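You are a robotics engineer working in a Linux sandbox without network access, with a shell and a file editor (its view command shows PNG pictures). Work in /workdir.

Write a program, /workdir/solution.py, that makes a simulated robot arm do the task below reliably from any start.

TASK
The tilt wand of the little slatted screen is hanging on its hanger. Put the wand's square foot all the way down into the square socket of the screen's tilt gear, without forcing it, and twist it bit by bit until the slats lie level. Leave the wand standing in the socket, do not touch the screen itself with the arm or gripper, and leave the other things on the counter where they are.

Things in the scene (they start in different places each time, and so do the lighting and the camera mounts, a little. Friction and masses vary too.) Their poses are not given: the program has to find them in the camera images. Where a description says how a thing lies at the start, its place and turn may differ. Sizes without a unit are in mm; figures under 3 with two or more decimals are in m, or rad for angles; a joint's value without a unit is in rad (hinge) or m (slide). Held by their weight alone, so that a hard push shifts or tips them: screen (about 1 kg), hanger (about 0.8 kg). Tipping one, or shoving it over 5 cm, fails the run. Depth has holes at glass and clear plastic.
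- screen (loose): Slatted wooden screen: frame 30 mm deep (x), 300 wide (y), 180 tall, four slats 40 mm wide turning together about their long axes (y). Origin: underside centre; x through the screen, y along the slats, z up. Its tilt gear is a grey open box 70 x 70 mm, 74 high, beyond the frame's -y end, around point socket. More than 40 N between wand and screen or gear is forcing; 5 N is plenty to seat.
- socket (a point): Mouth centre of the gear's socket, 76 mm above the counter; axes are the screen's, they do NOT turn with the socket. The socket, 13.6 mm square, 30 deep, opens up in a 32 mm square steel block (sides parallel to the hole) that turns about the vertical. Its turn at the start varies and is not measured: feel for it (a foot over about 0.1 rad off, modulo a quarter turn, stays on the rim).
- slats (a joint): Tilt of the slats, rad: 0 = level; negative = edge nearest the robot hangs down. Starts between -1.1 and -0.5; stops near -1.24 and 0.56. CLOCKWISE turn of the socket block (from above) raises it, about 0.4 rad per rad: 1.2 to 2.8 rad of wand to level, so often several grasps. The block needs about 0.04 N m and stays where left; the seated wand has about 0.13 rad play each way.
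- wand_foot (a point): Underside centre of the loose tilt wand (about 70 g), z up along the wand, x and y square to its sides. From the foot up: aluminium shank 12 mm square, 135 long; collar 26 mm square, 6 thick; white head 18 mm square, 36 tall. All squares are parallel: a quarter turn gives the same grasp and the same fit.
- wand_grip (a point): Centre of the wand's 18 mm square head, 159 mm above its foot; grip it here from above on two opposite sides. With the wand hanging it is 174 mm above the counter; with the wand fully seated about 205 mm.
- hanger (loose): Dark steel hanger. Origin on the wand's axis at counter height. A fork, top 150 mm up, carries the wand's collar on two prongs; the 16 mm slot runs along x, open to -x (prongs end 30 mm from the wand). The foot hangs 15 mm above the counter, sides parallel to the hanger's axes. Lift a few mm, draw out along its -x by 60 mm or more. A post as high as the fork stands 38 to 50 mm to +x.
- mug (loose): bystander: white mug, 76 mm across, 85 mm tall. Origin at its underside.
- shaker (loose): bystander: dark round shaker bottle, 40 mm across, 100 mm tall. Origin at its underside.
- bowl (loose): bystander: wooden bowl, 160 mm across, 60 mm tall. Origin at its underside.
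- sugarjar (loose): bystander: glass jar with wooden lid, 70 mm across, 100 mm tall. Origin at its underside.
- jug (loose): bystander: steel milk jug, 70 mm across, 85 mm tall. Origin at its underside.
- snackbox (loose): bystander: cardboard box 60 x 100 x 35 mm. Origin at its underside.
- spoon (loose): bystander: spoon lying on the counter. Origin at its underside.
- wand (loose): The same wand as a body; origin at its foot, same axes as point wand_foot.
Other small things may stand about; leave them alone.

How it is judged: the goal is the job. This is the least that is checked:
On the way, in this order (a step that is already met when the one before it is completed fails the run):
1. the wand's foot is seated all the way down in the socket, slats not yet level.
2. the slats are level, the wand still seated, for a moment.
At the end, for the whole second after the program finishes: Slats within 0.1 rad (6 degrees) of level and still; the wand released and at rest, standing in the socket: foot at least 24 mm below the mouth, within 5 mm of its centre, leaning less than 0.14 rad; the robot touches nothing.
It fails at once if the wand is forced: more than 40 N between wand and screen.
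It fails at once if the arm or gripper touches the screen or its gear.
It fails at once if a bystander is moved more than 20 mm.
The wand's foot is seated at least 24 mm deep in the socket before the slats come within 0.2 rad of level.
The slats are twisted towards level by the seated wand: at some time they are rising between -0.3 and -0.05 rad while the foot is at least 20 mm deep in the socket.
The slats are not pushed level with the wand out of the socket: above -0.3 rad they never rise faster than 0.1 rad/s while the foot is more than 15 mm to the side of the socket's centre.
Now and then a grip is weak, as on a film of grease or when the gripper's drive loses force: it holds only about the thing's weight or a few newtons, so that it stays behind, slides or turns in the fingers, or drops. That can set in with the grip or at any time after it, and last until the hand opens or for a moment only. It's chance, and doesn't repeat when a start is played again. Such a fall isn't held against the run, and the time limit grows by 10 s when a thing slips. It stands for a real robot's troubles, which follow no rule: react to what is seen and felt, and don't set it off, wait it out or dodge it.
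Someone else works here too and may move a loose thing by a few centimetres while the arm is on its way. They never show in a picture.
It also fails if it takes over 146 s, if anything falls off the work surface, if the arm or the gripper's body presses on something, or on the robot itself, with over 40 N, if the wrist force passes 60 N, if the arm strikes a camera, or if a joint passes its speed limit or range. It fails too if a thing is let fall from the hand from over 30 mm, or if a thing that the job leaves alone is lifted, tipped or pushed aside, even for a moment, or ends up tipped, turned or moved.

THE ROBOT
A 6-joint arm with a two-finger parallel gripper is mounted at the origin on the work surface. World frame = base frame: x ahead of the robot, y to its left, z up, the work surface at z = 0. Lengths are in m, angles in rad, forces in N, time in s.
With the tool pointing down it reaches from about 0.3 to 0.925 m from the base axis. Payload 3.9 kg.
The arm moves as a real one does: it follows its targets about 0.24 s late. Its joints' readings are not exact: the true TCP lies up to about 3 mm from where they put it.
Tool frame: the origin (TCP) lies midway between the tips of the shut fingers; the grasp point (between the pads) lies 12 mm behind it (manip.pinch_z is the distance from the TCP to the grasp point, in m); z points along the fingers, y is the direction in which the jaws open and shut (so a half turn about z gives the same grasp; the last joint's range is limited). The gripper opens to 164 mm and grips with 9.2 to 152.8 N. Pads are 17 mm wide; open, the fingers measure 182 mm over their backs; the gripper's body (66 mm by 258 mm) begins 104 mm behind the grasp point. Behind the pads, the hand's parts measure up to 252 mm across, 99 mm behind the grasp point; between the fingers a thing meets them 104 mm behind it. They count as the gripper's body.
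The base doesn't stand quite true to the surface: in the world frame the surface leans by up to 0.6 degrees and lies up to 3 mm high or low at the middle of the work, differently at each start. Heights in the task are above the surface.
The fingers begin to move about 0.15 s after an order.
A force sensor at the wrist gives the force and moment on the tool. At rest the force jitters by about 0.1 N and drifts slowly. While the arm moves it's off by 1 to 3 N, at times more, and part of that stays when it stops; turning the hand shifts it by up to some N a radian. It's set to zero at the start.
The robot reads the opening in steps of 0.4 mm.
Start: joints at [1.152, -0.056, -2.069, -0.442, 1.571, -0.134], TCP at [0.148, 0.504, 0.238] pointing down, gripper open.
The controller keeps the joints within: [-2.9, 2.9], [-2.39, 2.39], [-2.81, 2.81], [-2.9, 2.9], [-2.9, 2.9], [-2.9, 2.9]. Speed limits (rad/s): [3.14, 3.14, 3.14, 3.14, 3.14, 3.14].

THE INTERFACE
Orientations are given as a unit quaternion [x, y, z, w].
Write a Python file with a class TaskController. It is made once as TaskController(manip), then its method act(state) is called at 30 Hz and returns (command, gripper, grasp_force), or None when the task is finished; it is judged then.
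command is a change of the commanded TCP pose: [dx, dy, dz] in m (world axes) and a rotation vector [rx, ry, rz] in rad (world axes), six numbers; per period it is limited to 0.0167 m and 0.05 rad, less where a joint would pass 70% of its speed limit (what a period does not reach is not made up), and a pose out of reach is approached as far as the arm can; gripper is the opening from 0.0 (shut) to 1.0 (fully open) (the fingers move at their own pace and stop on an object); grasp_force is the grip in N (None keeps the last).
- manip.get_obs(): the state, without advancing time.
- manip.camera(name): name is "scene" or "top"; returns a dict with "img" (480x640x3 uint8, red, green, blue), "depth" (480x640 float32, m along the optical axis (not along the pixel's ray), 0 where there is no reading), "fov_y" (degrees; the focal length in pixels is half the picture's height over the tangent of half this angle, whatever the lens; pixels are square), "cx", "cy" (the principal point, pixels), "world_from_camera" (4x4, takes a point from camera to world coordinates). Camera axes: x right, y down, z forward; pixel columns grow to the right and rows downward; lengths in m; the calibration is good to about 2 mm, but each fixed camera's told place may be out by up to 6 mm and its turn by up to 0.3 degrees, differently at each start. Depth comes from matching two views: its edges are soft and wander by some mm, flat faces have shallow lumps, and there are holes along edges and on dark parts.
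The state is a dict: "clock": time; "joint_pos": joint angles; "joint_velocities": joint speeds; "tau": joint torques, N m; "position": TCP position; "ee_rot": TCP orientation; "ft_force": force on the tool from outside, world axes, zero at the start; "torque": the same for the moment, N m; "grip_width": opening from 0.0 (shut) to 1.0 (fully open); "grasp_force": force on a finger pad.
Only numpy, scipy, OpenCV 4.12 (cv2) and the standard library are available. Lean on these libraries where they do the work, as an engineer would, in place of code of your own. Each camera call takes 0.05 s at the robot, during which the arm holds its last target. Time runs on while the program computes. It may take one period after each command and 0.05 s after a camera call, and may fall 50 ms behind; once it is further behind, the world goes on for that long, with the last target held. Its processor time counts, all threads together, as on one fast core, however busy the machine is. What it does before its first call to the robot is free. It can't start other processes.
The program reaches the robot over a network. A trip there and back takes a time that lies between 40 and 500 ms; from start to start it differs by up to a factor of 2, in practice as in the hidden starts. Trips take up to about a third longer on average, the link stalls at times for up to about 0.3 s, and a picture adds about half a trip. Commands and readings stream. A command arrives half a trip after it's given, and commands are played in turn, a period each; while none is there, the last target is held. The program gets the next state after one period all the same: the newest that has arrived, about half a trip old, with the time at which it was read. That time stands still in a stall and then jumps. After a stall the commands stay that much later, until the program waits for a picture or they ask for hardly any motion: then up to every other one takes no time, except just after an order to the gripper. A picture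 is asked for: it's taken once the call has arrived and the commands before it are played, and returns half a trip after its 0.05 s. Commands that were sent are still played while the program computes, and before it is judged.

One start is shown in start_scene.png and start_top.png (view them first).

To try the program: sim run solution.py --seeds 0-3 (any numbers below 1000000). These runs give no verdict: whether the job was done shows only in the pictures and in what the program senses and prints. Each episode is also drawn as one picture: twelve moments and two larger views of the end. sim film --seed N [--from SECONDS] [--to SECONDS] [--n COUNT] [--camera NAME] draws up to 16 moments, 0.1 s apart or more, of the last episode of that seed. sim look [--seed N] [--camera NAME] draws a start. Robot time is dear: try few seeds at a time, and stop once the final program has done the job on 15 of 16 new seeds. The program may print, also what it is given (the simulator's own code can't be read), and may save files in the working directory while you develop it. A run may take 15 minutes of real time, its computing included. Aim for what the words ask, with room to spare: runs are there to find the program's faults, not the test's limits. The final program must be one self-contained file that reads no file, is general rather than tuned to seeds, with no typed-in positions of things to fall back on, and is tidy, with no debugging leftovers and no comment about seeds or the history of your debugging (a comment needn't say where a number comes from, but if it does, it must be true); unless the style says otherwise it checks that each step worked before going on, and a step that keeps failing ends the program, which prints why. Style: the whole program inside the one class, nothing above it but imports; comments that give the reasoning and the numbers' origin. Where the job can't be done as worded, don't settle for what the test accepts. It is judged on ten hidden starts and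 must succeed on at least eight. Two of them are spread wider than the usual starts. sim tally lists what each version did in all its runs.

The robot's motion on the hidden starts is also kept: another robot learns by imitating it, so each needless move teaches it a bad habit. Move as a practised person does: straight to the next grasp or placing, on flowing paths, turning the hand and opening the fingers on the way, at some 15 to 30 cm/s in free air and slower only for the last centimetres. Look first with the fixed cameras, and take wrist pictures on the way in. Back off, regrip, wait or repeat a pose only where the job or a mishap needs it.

View /workdir/start_scene.png

View /workdir/start_top.png

```bash
cd /workdir; ls -la; sim --help; sim run --help; sim look --help; sim film --help; nproc; python3 -c "import scipy, numpy, cv2; print(scipy.__version__, numpy.__version__, cv2.__version__)"; python3 -c "import matplotlib"
```

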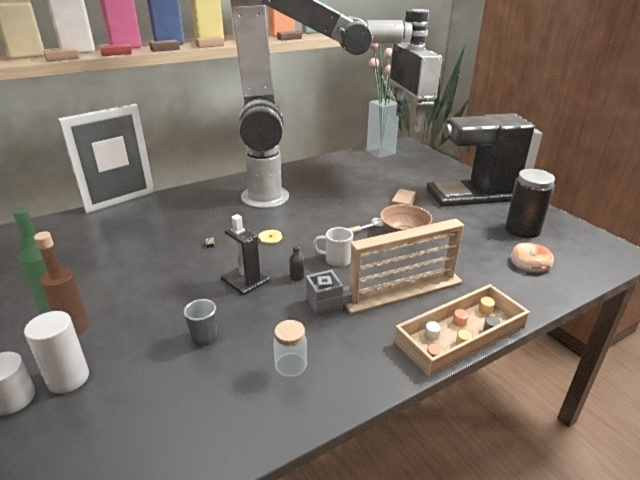

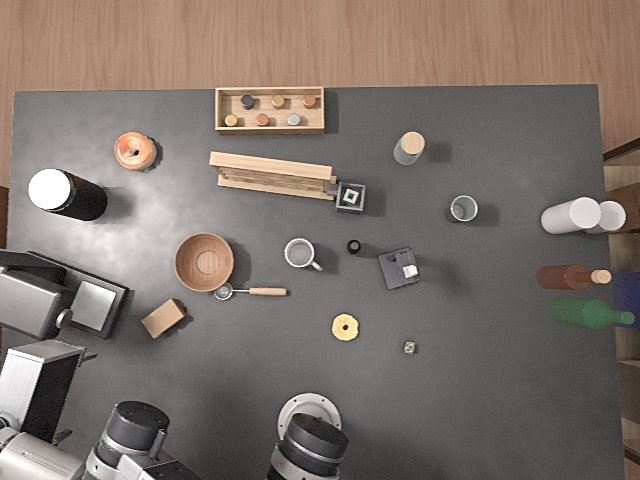

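```text
total 860
drwxr-xr-x  3 agent agent   4096 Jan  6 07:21 .
drwxr-xr-x 23 root  root    4096 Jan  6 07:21 ..
drwxr-xr-x  2 agent agent   4096 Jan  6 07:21 pics
-rw-r--r--  1 agent agent 430916 Jan  1  1970 start_scene.png
-rw-r--r--  1 agent agent 433025 Jan  1  1970 start_top.png
usage: sim [-h] {run,look,film,tally} ...

positional arguments:
  {run,look,film,tally}

options:
  -h, --help            show this help message and exit
usage: sim run [-h] [--seeds SEEDS] [--film] program

positional arguments:
  program

options:
  -h, --help     show this help message and exit
  --seeds SEEDS
  --film
usage: sim look [-h] [--seed SEED] [--camera CAMERA]

options:
  -h, --help       show this help message and exit
  --seed SEED
  --camera CAMERA
usage: sim film [-h] [--seed SEED] [--from START] [--to STOP] [--n N]
                [--camera CAMERA]

options:
  -h, --help       show this help message and exit
  --seed SEED
  --from START
  --to STOP
  --n N
  --camera CAMERA
4
1.16.1 2.3.5 4.12.0
Traceback (most recent call last):
  File "<string>", line 1, in <module>
    import matplotlib
ModuleNotFoundError: No module named 'matplotlib'
```

```bash
cd /workdir; mkdir -p dev data; cat > dev/cap.py <<'E'
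import numpy as np, pickle, os, time
class TaskController:
    def __init__(s, manip):
        s.m=manip; s.n=0
        print([a for a in dir(manip) if not a.startswith('_')], manip.pinch_z)
    def act(s, st):
        if s.n==0: print(st)
        s.n+=1
        if s.n==1:
            d={'st':st}
            for k in ('top','scene','top2','scene2'):
                d[k]=s.m.camera(k.rstrip('2')); print(k, s.m.get_obs()['clock'])
            for k in ('top','scene'): print({a:b for a,b in d[k].items() if a not in('img','depth')})
            i=len(os.listdir('/workdir/data'))
            pickle.dump(d,open('/workdir/data/c%d.pkl'%i,'wb'))
        if s.n>3: return None
        print(st['clock'])
        return np.zeros(6),1.0,None
E
time sim run dev/cap.py --seeds 0-3; ls data pics
```

```text
seed 0: ran (3.86 s)
  peaks (forces smoothed over 0.04 s; joint_speed as a share of its limit): {'wrist_N': 0.04, 'joint_speed': 0.0}
  printed:
    ['MotionError', 'camera', 'get_obs', 'pinch_z'] 0.0115
    {'clock': 0.0, 'joint_pos': array([ 1.15177319, -0.05599528, -2.06948983, -0.44136921,  1.57079969,
           -0.13427162]), 'joint_velocities': array([ 5.45623408e-04, -3.91746799e-04, -1.52020399e-04,  9.73116538e-04,
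           -8.95631195e-04,  2.36641452e-05]), 'tau': array([-1.49159203e-02, -2.65759567e+01,  2.94957910e+01, -7.79838802e+00,
           -1.61139709e-03,  5.65127447e-03]), 'position': array([0.14736853, 0.50348047, 0.23792408]), 'ee_rot': array([ 8.00286952e-01,  5.99616839e-01, -5.81166553e-04,  3.22200839e-04]), 'ft_force': array([0., 0., 0.]), 'torque': array([-5.19305724e-05, -7.30679744e-04,  4.41995776e-04]), 'grasp_force': 0.0, 'grip_width': 0.9994879921979763}
    top 0.3833
    scene 0.9667
    top2 1.5167
    scene2 2.1167
    {'fov_y': 55.5291267071576, 'cx': 319.0087941329037, 'cy': 239.5095900630597, 'world_from_camera': array([[-0.00734364, -0.99492682,  0.10033291,  0.37881834],
           [-0.99996684,  0.00765979,  0.00276615, -0.04796973],
           [-0.00352065, -0.10030926, -0.99495008,  1.26054116],
           [ 0.        ,  0.        ,  0.        ,  1.        ]])}
    {'fov_y': 53.74679986537375, 'cx': 326.489120599233, 'cy': 230.75149762664202, 'world_from_camera': array([[ 0.54282557,  0.44873376, -0.70991437,  1.38712256],
           [ 0.83980629, -0.28185654,  0.46398522, -0.62128423],
           [ 0.00811182, -0.8480536 , -0.52984837,  0.79813486],
           [ 0.        ,  0.        ,  0.        ,  1.        ]])}
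    0.0
    2.15
    2.1917
seed 1: ran (5.39 s)
  peaks (forces smoothed over 0.04 s; joint_speed as a share of its limit): {'wrist_N': 0.05, 'joint_speed': 0.0}
  printed:
    ['MotionError', 'camera', 'get_obs', 'pinch_z'] 0.0115
    {'clock': 0.0, 'joint_pos': array([ 1.15180881, -0.05596937, -2.06953851, -0.44140058,  1.57081131,
           -0.13418327]), 'joint_velocities': array([-0.00018613,  0.0002762 , -0.00141485, -0.00105884,  0.0016674 ,
            0.00102835]), 'tau': array([-2.20218541e-01, -2.62346554e+01,  2.96201313e+01, -7.82337553e+00,
           -9.36266673e-04,  1.31012097e-02]), 'position': array([0.14734181, 0.50347471, 0.23789113]), 'ee_rot': array([ 8.00302753e-01,  5.99595724e-01, -6.02848456e-04,  3.27693501e-04]), 'ft_force': array([0., 0., 0.]), 'torque': array([0.00846899, 0.00564567, 0.00319121]), 'grasp_force': 0.0, 'grip_width': 0.9994879921979763}
    top 0.6
    scene 1.5667
    top2 2.3667
    scene2 3.4083
    {'fov_y': 55.5291267071576, 'cx': 319.0087941329037, 'cy': 239.5095900630597, 'world_from_camera': array([[-2.01022074e-02, -9.94610936e-01,  1.01710308e-01,
             3.71692751e-01],
           [-9.99795479e-01,  2.02231351e-02,  1.57852959e-04,
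            -2.96794519e-02],
           [-2.21390358e-03, -1.01686333e-01, -9.94814047e-01,
             1.27982976e+00],
           [ 0.00000000e+00,  0.00000000e+00,  0.00000000e+00,
             1.00000000e+00]])}
    {'fov_y': 53.74679986537375, 'cx': 326.489120599233, 'cy': 230.75149762664202, 'world_from_camera': array([[ 0.55798794,  0.41905142, -0.71627185,  1.39603662],
           [ 0.82984196, -0.27819606,  0.4837037 , -0.63783225],
           [ 0.00343272, -0.86429327, -0.5029765 ,  0.7531911 ],
           [ 0.        ,  0.        ,  0.        ,  1.        ]])}
    0.0
    3.4417
    3.475
seed 2: ran (4.03 s)
  peaks (forces smoothed over 0.04 s; joint_speed as a share of its limit): {'wrist_N': 0.03, 'joint_speed': 0.0}
  printed:
    ['MotionError', 'camera', 'get_obs', 'pinch_z'] 0.0115
    {'clock': 0.0, 'joint_pos': array([ 1.15185056, -0.05621506, -2.06893411, -0.44136813,  1.57077253,
           -0.13415648]), 'joint_velocities': array([-4.54751450e-04, -9.94081815e-04,  9.78323610e-04,  5.32580110e-05,
            6.75139074e-04, -1.17800775e-03]), 'tau': array([ 3.56423284e-02, -3.13648776e+01,  3.31645861e+01, -7.80005574e+00,
            3.32430816e-03, -1.01893768e-02]), 'position': array([0.14744365, 0.50372766, 0.2383403 ]), 'ee_rot': array([ 8.00298421e-01,  5.99601835e-01, -2.36364771e-04,  1.45478931e-04]), 'ft_force': array([0., 0., 0.]), 'torque': array([-0.00013001,  0.00123036,  0.00092781]), 'grasp_force': 0.0, 'grip_width': 0.9994879921979763}
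    top 0.4
    scene 0.9917
    top2 1.575
    scene2 2.2833
    {'fov_y': 55.5291267071576, 'cx': 319.0087941329037, 'cy': 239.5095900630597, 'world_from_camera': array([[ 0.01451611, -0.99413252,  0.10719056,  0.37026521],
           [-0.99970675, -0.01650786, -0.01771745, -0.02233353],
           [ 0.01938298, -0.10690194, -0.99408062,  1.28358585],
           [ 0.        ,  0.        ,  0.        ,  1.        ]])}
    {'fov_y': 53.74679986537375, 'cx': 326.489120599233, 'cy': 230.75149762664202, 'world_from_camera': array([[ 0.53920427,  0.438937  , -0.71874409,  1.40490857],
           [ 0.84206732, -0.29464201,  0.45178392, -0.61610911],
           [-0.01346753, -0.84883473, -0.52848673,  0.78163852],
           [ 0.        ,  0.        ,  0.        ,  1.        ]])}
    0.0
    2.3167
    2.3417
seed 3: ran (3.58 s)
  peaks (forces smoothed over 0.04 s; joint_speed as a share of its limit): {'wrist_N': 0.03, 'joint_speed': 0.0}
  printed:
    ['MotionError', 'camera', 'get_obs', 'pinch_z'] 0.0115
    {'clock': 0.0, 'joint_pos': array([ 1.15181512, -0.05622227, -2.06954752, -0.44137461,  1.57084944,
           -0.13420086]), 'joint_velocities': array([-7.69418599e-04,  1.99366918e-04,  8.65655693e-05,  5.31391755e-04,
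           -8.48871494e-05, -6.43353061e-04]), 'tau': array([ 2.62968419e-01, -3.13623889e+01,  2.94720503e+01, -7.77875626e+00,
            3.77535223e-02, -1.94179433e-03]), 'position': array([0.14732675, 0.50347758, 0.23801193]), 'ee_rot': array([ 8.00295651e-01,  5.99605318e-01, -5.16981087e-04,  2.57960151e-04]), 'ft_force': array([0., 0., 0.]), 'torque': array([-0.00666717,  0.00104426,  0.00508255]), 'grasp_force': 0.0, 'grip_width': 0.9994879921979763}
    top 0.3667
    scene 0.8583
    top2 1.35
    scene2 1.8667
    {'fov_y': 55.5291267071576, 'cx': 319.0087941329037, 'cy': 239.5095900630597, 'world_from_camera': array([[ 0.02346589, -0.99609842,  0.08507222,  0.37281469],
           [-0.99966418, -0.02244352,  0.01295431, -0.03391847],
           [-0.01099445, -0.08534764, -0.99629057,  1.28177944],
           [ 0.        ,  0.        ,  0.        ,  1.        ]])}
    {'fov_y': 53.74679986537375, 'cx': 326.489120599233, 'cy': 230.75149762664202, 'world_from_camera': array([[ 0.54069468,  0.45271281, -0.70901367,  1.39768927],
           [ 0.84121642, -0.28892877,  0.45702855, -0.62838495],
           [ 0.00204823, -0.84354684, -0.5370517 ,  0.79095439],
           [ 0.        ,  0.        ,  0.        ,  1.        ]])}
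    0.0
    1.9083
    1.9417
seed 0 drawn, picture: /workdir/pics/film_4_0.png
seed 1 drawn, picture: /workdir/pics/film_4_1.png
seed 2 drawn, picture: /workdir/pics/film_4_2.png
seed 3 drawn, picture: /workdir/pics/film_4_3.png
4 run
data:
c0.pkl
c1.pkl
c2.pkl
c3.pkl

pics:
film_4_0.png
film_4_1.png
film_4_2.png
film_4_3.png

real	0m16.737s
user	0m0.038s
sys	0m0.008s
```

```bash
cd /workdir; cat > dev/v.py <<'E'
import numpy as np, pickle, cv2,sys
def load(i): return pickle.load(open('/workdir/data/c%d.pkl'%i,'rb'))
def cloud(c):
    f=240/np.tan(np.radians(c['fov_y'])/2)
    v,u=np.mgrid[:480,:640]; d=c['depth']
    P=np.stack([(u-c['cx'])/f*d,(v-c['cy'])/f*d,d],-1)
    T=c['world_from_camera']
    return P@T[:3,:3].T+T[:3,3]
def hm(c,lo=-0.02,hi=0.22):
    z=cloud(c)[...,2]
    im=cv2.applyColorMap(np.clip((z-lo)/(hi-lo)*255,0,255).astype(np.uint8),cv2.COLORMAP_TURBO)
    im[c['depth']==0]=0
    return im
if __name__=='__main__':
  for k in ('top','scene'):
    rows=[]
    for i in range(4):
        c=load(i)[k]
        rows.append(np.hstack([c['img'][...,::-1],hm(c)]))
    cv2.imwrite('/workdir/pics/%s.png'%k,np.vstack(rows))
E
python3 dev/v.py
```

View /workdir/pics/top.png

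View /workdir/pics/scene.png

View /workdir/pics/film_4_0.png

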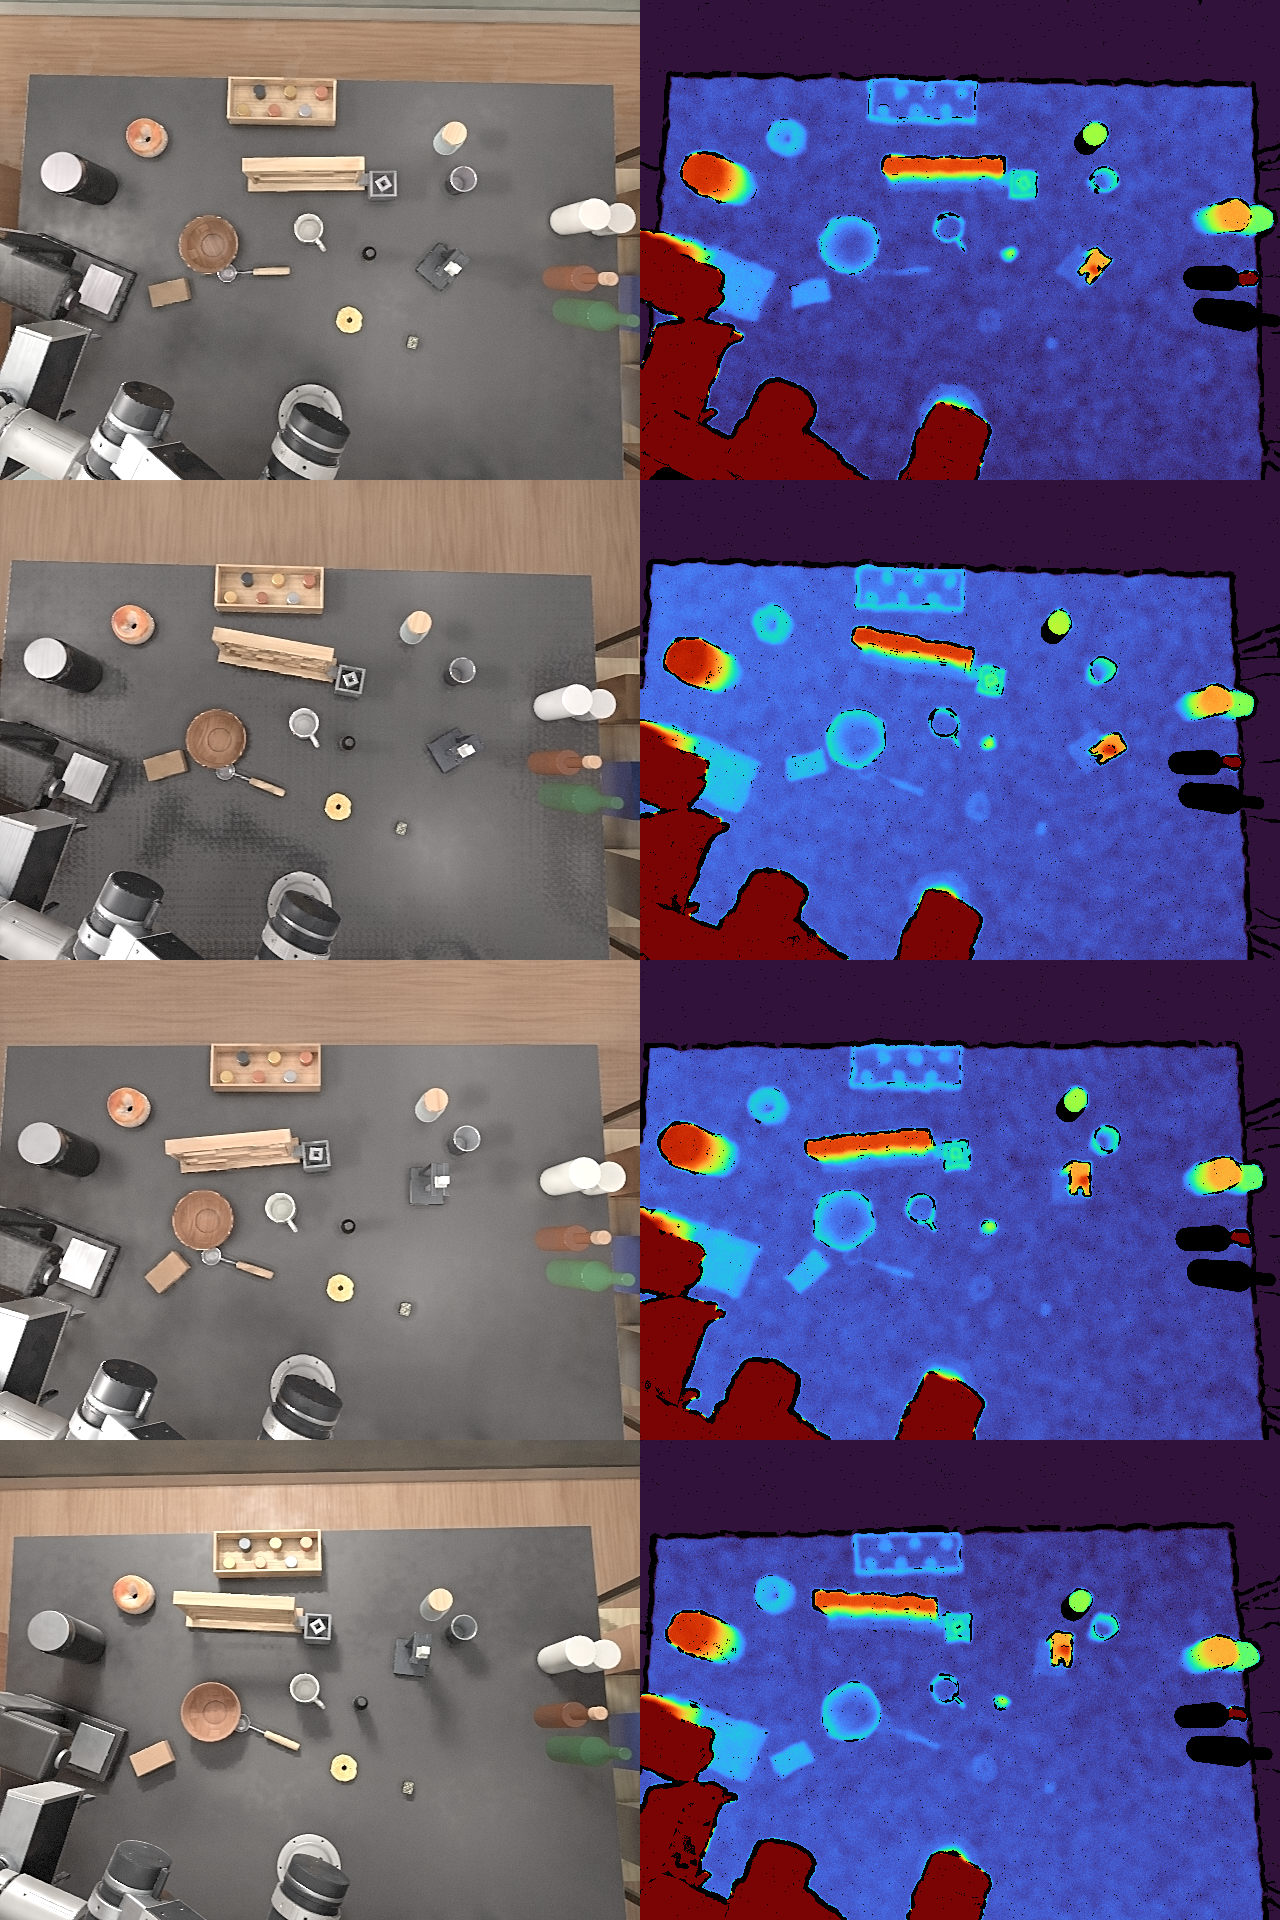

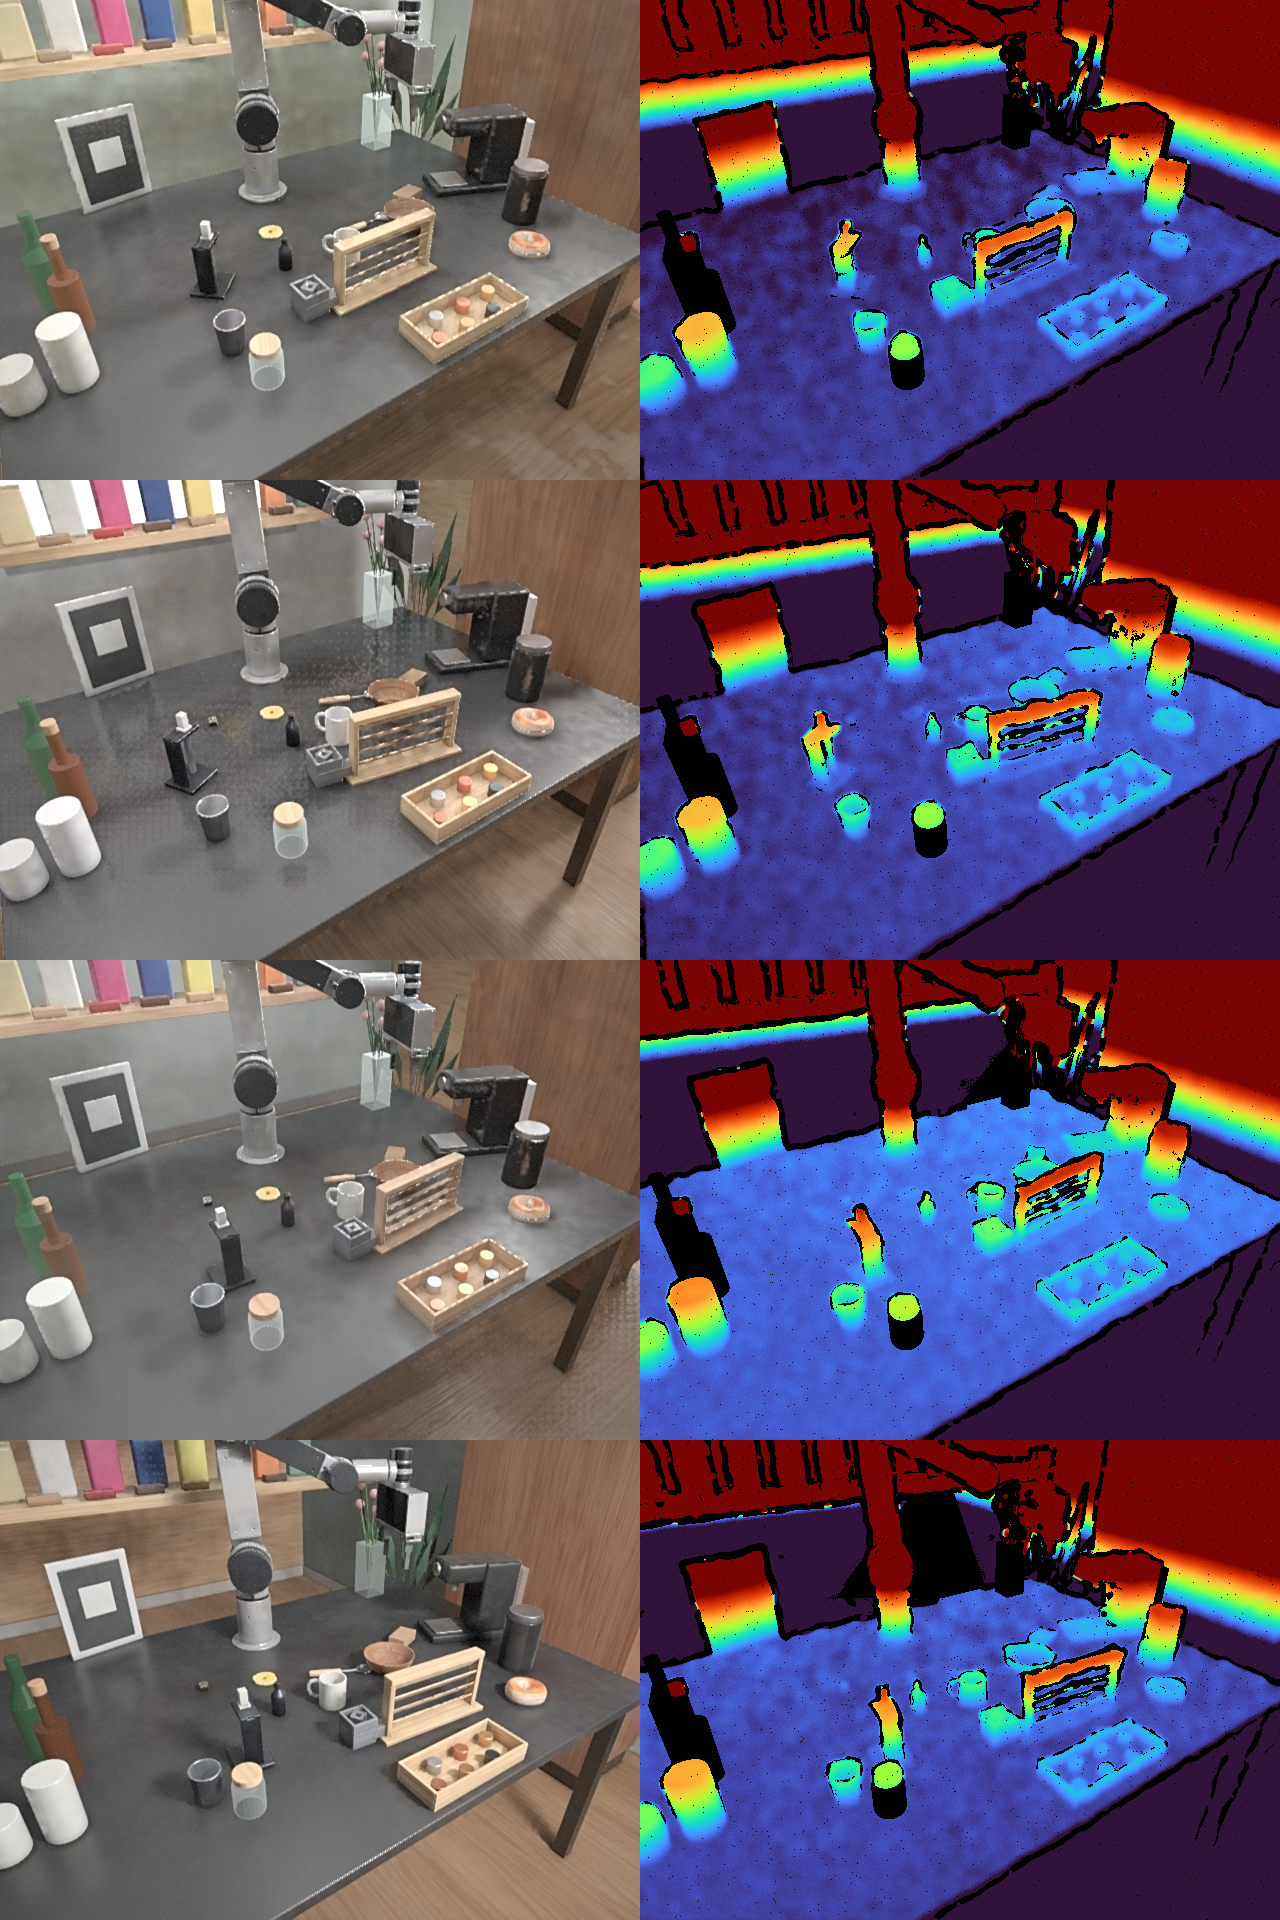

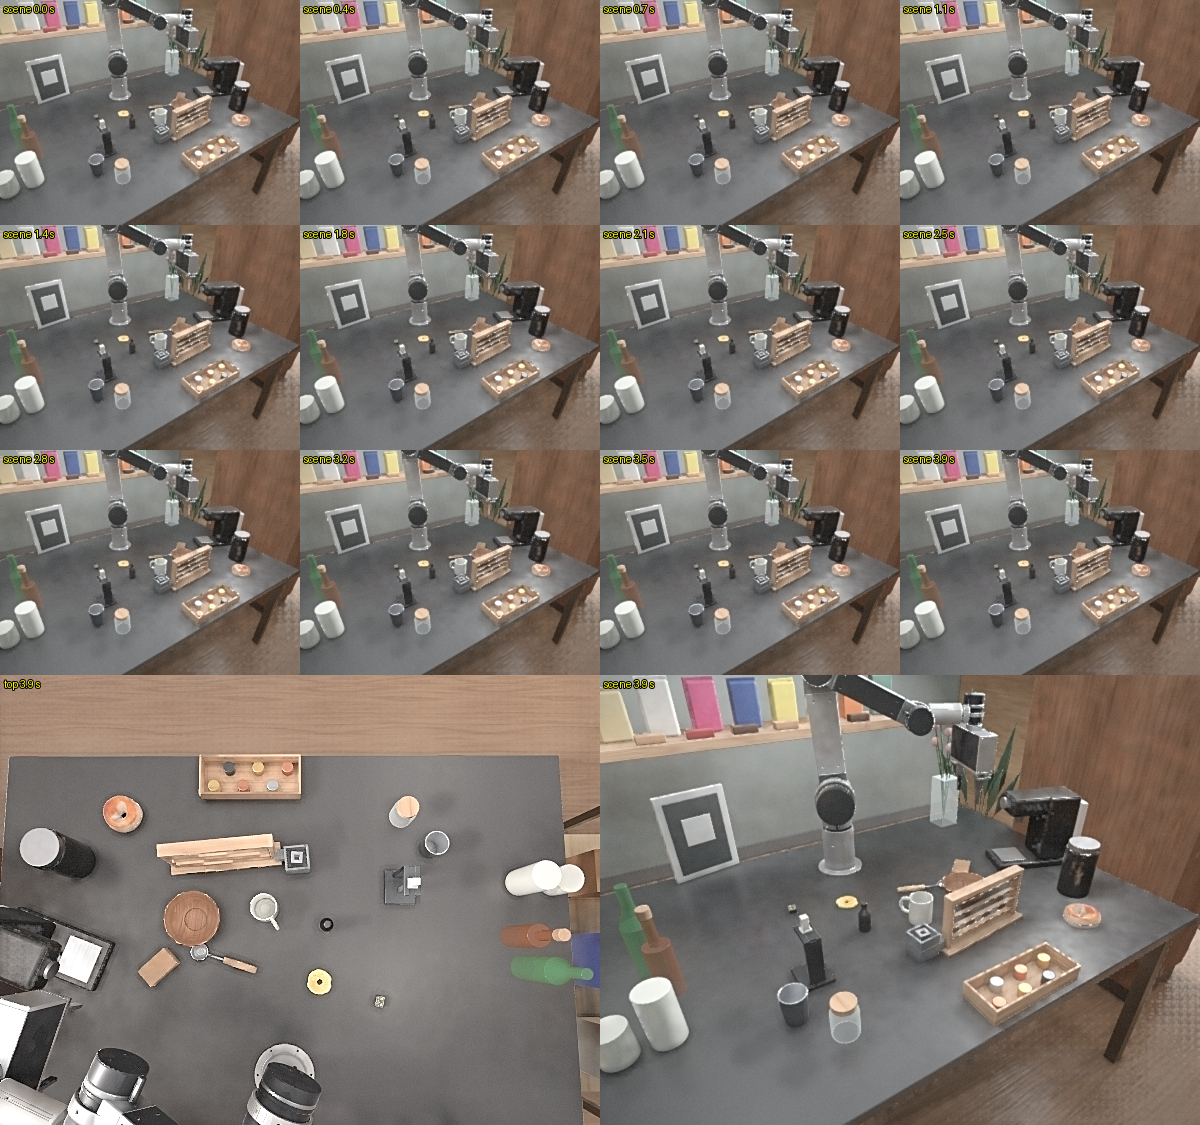

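```bash
cd /workdir; cat > dev/z.py <<'E'
import sys; sys.path.insert(0,'dev')
from v import *
def crop(im,u,v,w,h,s): return cv2.resize(im[v-h:v+h,u-w:u+w],None,fx=s,fy=s,interpolation=cv2.INTER_NEAREST)
G=[(383,184),(350,200),(316,195),(317,187)]; H=[(447,268),(458,270),(435,222),(415,212)]
rows=[]
for i in range(4):
    c=load(i)['top']; im=c['img'][...,::-1]; h=hm(c)
    rows.append(np.hstack([crop(im,*G[i],30,30,6),crop(hm(c,0.02,.1),*G[i],30,30,6),crop(im,*H[i],30,30,6),crop(h,*H[i],30,30,6)]))
cv2.imwrite('pics/a.png',np.vstack(rows))
G=[(365,265),(385,258),(398,250),(415,252)]; H=[(210,258),(185,273),(228,288),(248,285)]
rows=[]
for i in range(4):
    c=load(i)['scene']; im=c['img'][...,::-1]; h=hm(c)
    rows.append(np.hstack([crop(im,*G[i],85,60,4),crop(h,*G[i],85,60,4),crop(im,*H[i],35,60,4)]))
cv2.imwrite('pics/b.png',np.vstack(rows))
E
python3 dev/z.py
```

View /workdir/pics/a.png

View /workdir/pics/b.png

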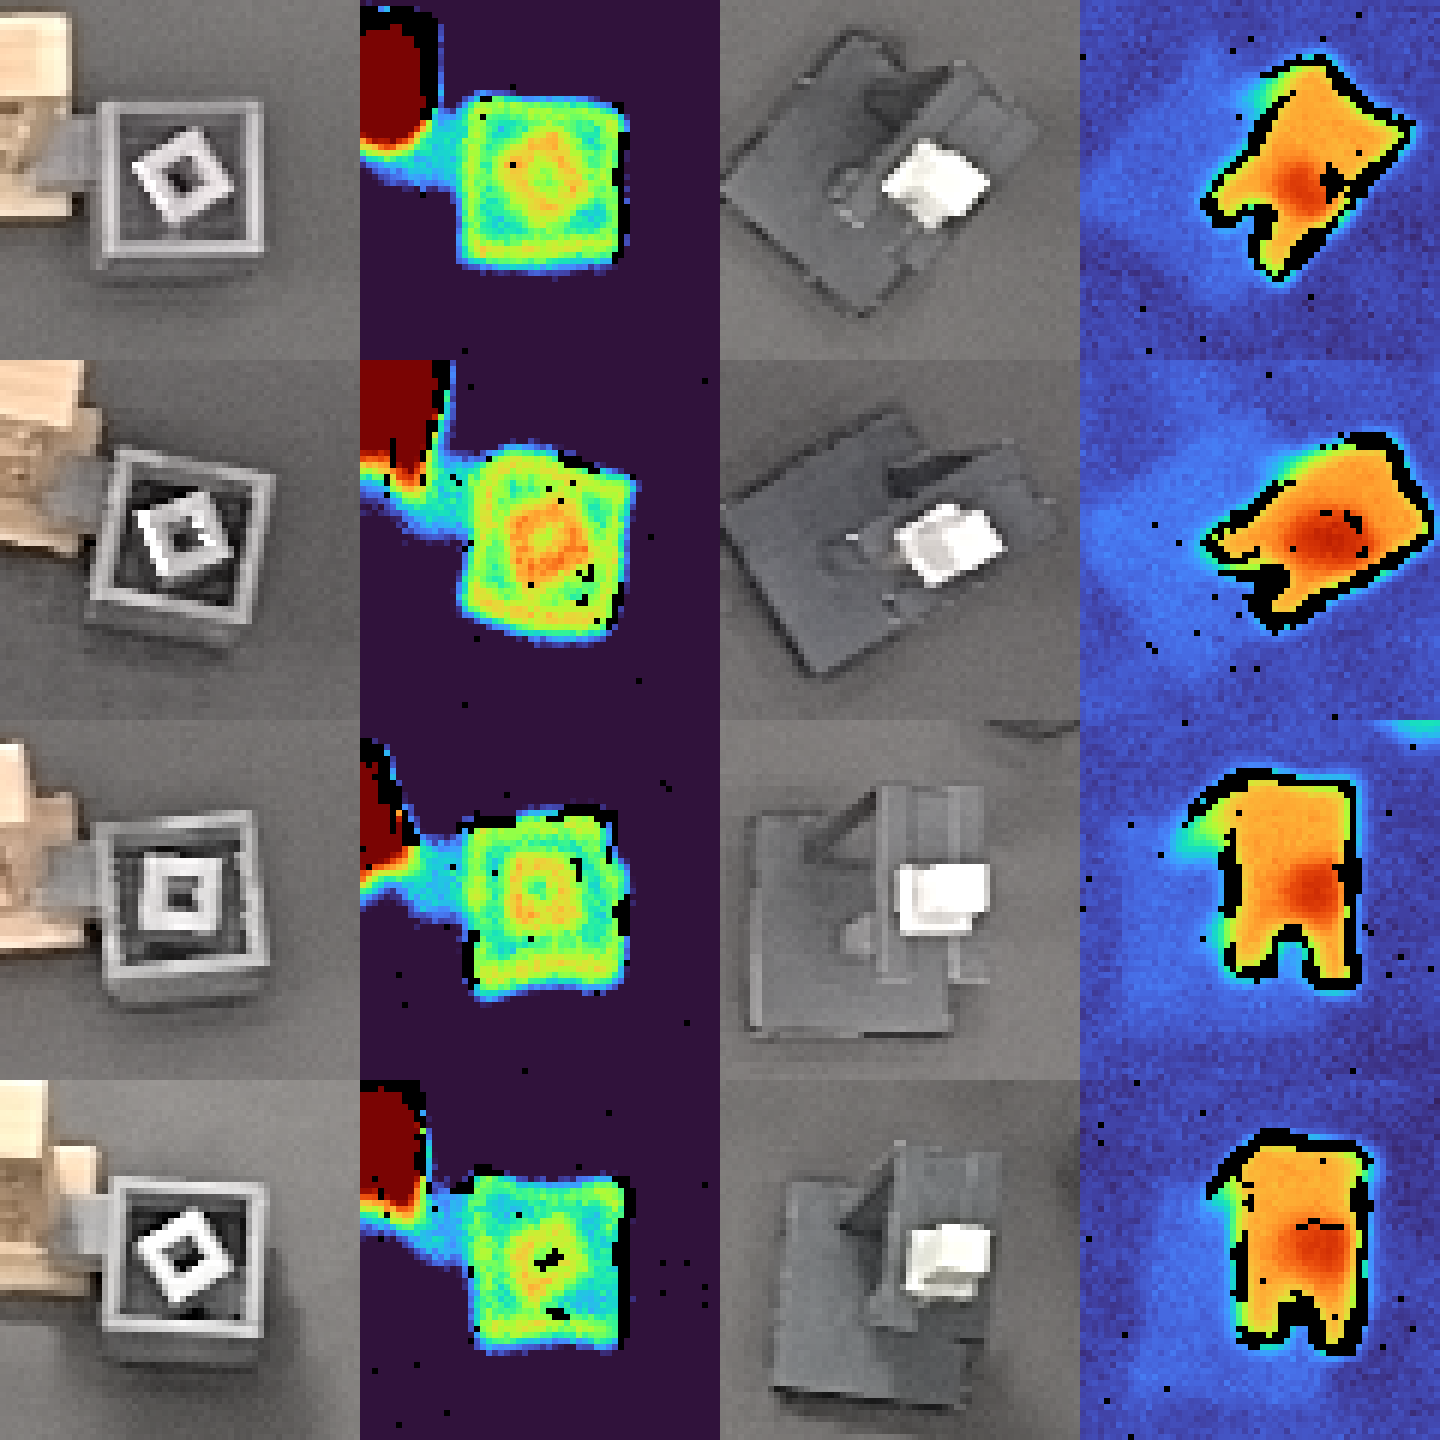

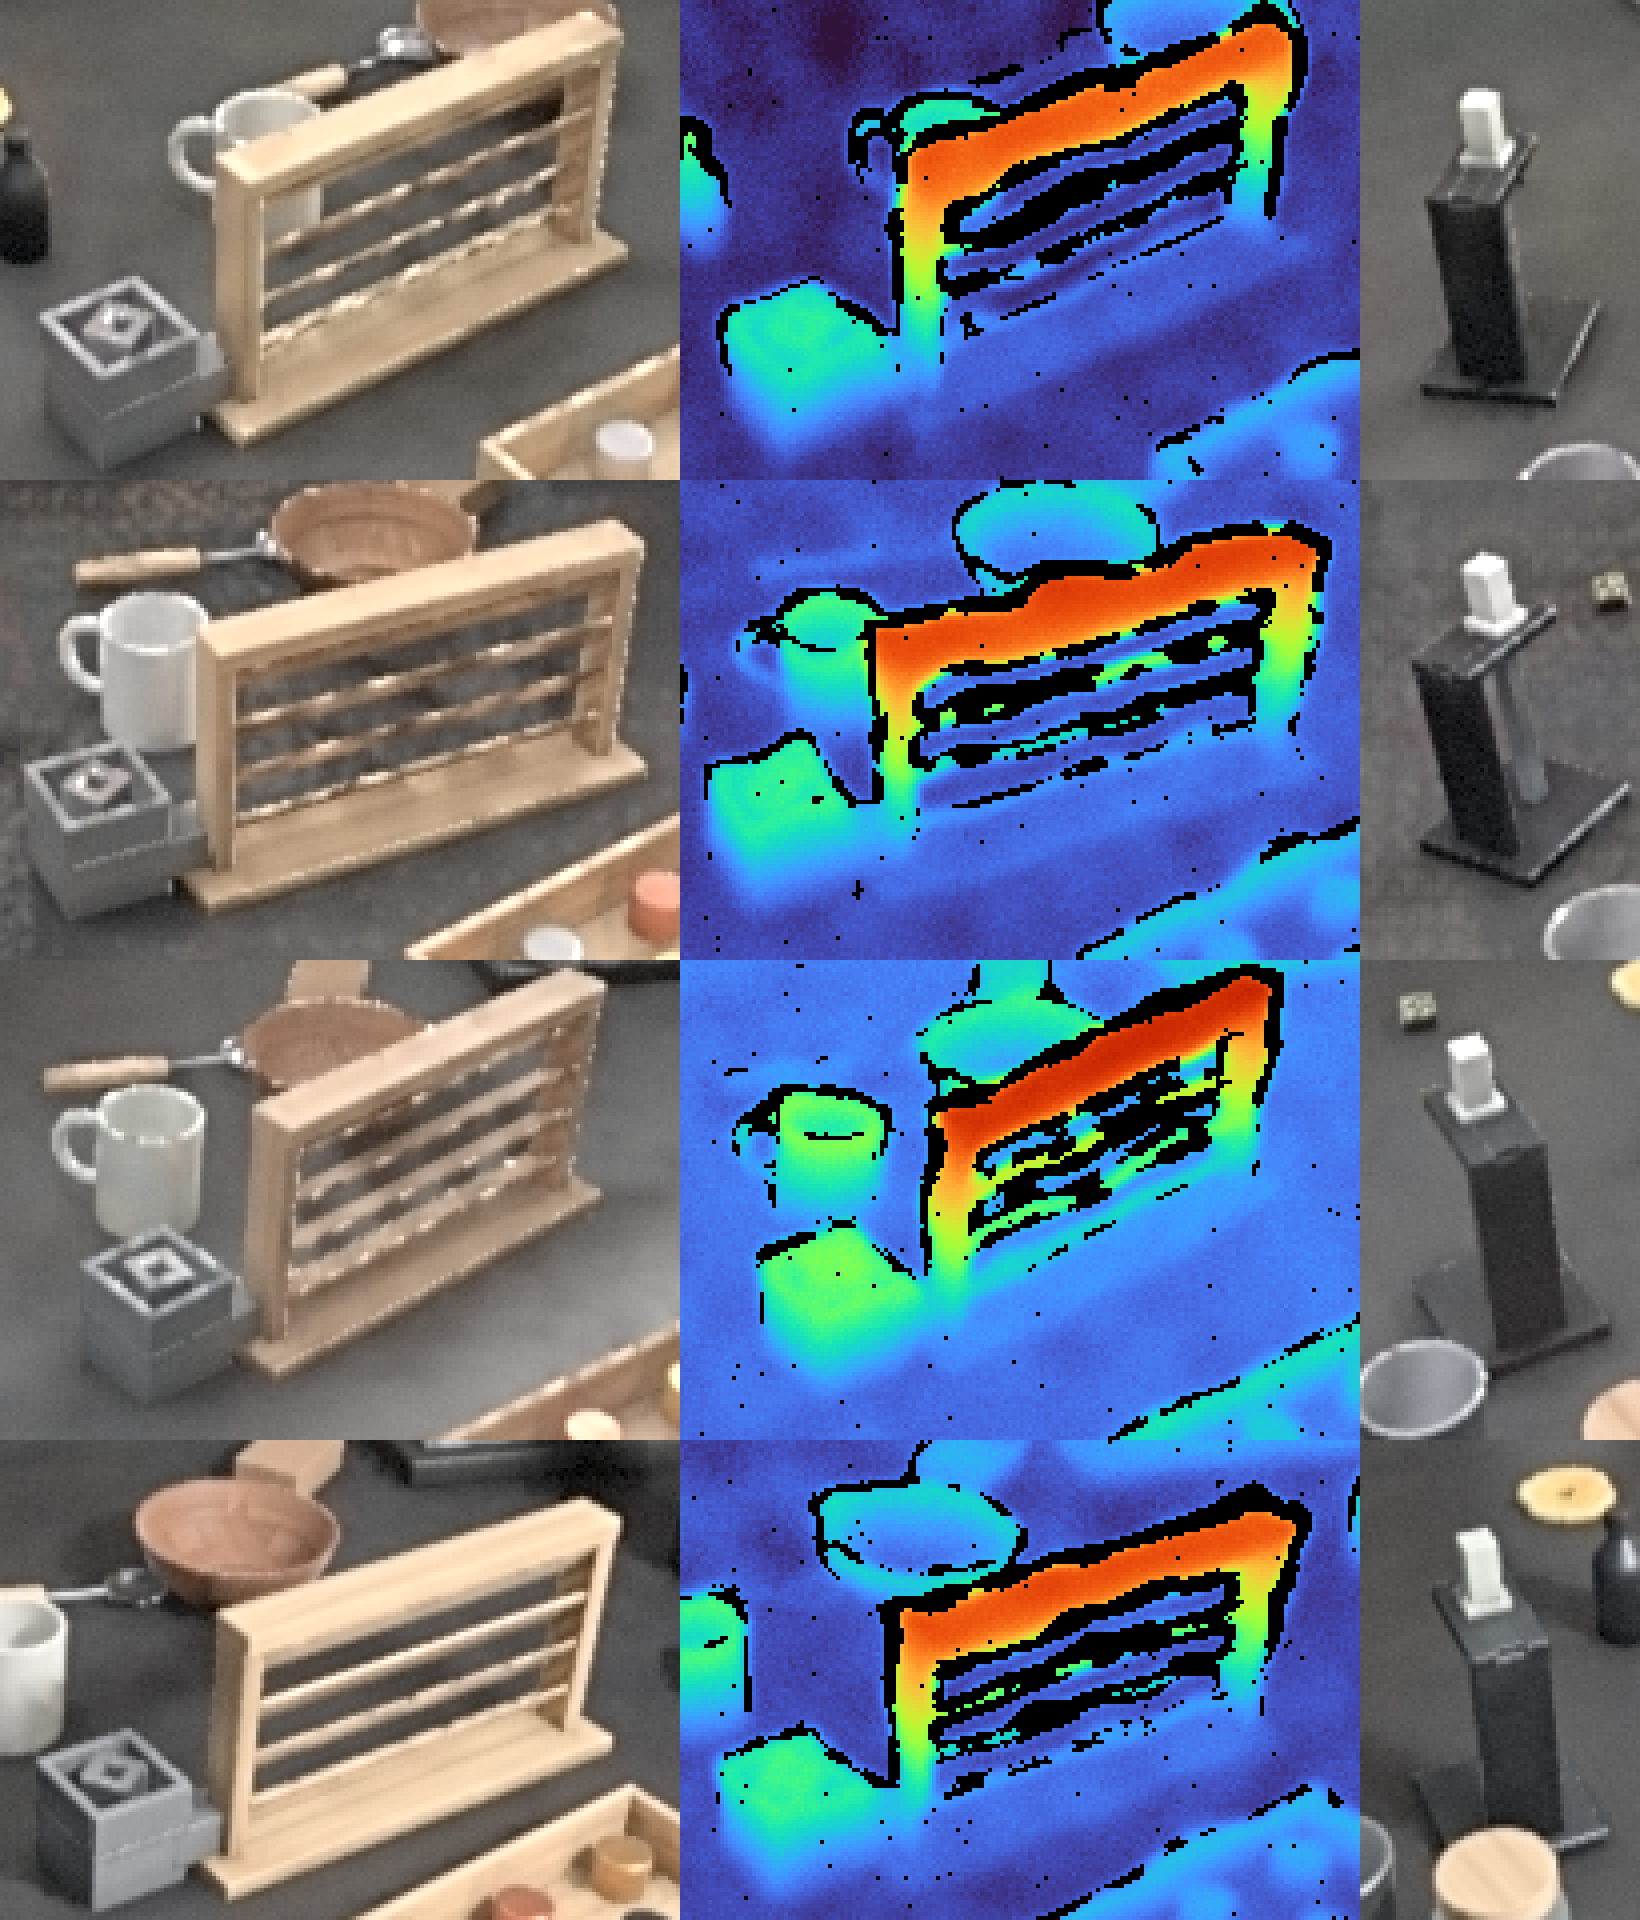

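```bash
cd /workdir; cat > dev/p.py <<'E'
import sys; sys.path.insert(0,'dev')
from v import *
def proj(c,P):
    T=c['world_from_camera']; f=240/np.tan(np.radians(c['fov_y'])/2)
    Q=(P-T[:3,3])@T[:3,:3]; return Q[...,:2]/Q[...,2:]*f+[c['cx'],c['cy']]
def ortho(c,x,y,z,h,n):
    a=np.linspace(h,-h,n); X,Y=np.meshgrid(x+a,y+a,indexing='ij')
    uv=proj(c,np.stack([X,Y,X*0+z],-1)).astype(np.float32)
    return cv2.remap(c['img'][...,::-1],uv[...,0],uv[...,1],cv2.INTER_CUBIC)
if __name__=='__main__':
  rows=[]
  for i in range(4):
    d=load(i)
    for k in ('top','scene','top2'):
        c=d[k]; P=cloud(c); m=(c['depth']>0)&(abs(P[...,2])<.03)&(P[...,0]>.1)&(P[...,0]<.8)&(abs(P[...,1])<.6)
        Q=P[m]; A=np.c_[Q[:,0]-.5,Q[:,1],np.ones(len(Q))]; w=np.ones(len(Q),bool)
        for t in (.01,.006,.005,.004):
            co=np.linalg.lstsq(A[w],Q[w,2],rcond=None)[0]; w=abs(A@co-Q[:,2])<t
        print(i,k,np.round(co*1000,1),np.std((A@co-Q[:,2])[w]))
    print('noise',np.std(d['top']['img'].astype(float)-d['top2']['img']), np.std((d['top']['depth']-d['top2']['depth'])[300:330,430:500]))
    rows.append(np.hstack([ortho(d['top'],0,0,0.01,.12,360),ortho(d['scene'],0,0,0.01,.12,360),ortho(d['top'],.6,-.15,0.076,.12,360),ortho(d['scene'],.6,-.15,0.076,.12,360)]))
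  cv2.imwrite('pics/a.png',np.vstack(rows))
  print(d['top']['img'][180:195,305:328,1])
E
python3 dev/p.py
```

View /workdir/pics/a.png

```text
0 top [ 8.9 -0.8 -2.9] 0.0020823323573528323
0 scene [12.1  3.1 -8.2] 0.002009645990277969
0 top2 [ 9.4 -0.7 -2.9] 0.0020868677642717067
noise 3.4594510652701915 0.087722875
1 top [5.3 7.3 5.3] 0.002081614797319232
1 scene [ 2.9 13.7  0.5] 0.0020064691240691216
1 top2 [5.5 7.1 5.4] 0.002079182275027194
noise 3.577168501628154 0.107830174
2 top [-1.   7.4  0.4] 0.0020822072004031047
2 scene [-6.1 11.2 12.5] 0.001967351727460572
2 top2 [-0.7  7.1  0.5] 0.0020767331897341315
noise 3.307138201659837 0.13331075
3 top [-10.    4.7  -1.3] 0.0020732429795830504
3 scene [-6.3  3.5  0.3] 0.0019865636859353725
3 top2 [-10.1   4.9  -1.2] 0.0020768358005906293
noise 3.466939478947918 0.11716012
[[197 205 168  77  50  66  60  46  23   0 151 252 255 255 255 240 115  23
   29  45  42  43  16]
 [199 203 162  80  43  47  32   2   0 181 255 255 255 255 255 253 199  65
   30  42  67  53  15]
 [199 207 168  78  36  25   0 178 255 255 255 255 252 223 239 255 228 124
   17  42  61  58  24]
 [200 205 165  75  30 154 254 255 255 255 255 227 148  63 196 255 255 211
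   88  41  62  57  24]
 [201 205 150  43 116 240 255 255 255 239 178 102  92  67 115 238 255 253
  173  21  55  55  26]
 [206 206 146  42 114 206 251 255 209 102  75  99 110  74  23 178 243 255
  233 113  50  53  27]
 [207 205 143  49  85 131 224 255 244 197 109  90  59  18  21  27 193 249
  246 199  97  52  38]
 [208 199 132  47  66  72 158 235 255 242 167   0  10   6   2 232 255 255
  255 238 158  36  34]
 [209 192 117  61  61  59  89 196 251 255 234  81   0 113 252 255 250 248
  250 241 184  78 102]
 [205 187 117  59  73  76  55 108 232 255 242 185 201 255 255 250 246 250
  233 157  78  56 100]
 [211 185 117  70  86  87  65  48 162 240 255 255 255 251 249 251 240 175
   69  78  92  79  90]
 [211 184 119  67  76  80  80  68  90 204 246 248 249 250 245 225 156  72
   77 100 111 104 111]
 [210 184 114  68  81  94  82  72  53 163 246 255 254 235 153  69  76  85
   94  99 109 106 116]
 [211 175 108  76  91  99  88  87  76  51 212 253 180  56  68  75  76  77
   92  96 110 105 147]
 [207 171  98  78  95 102  92  82  94  73 128 128  77  84  68  54  89  97
   95  99 109 103 129]]
```

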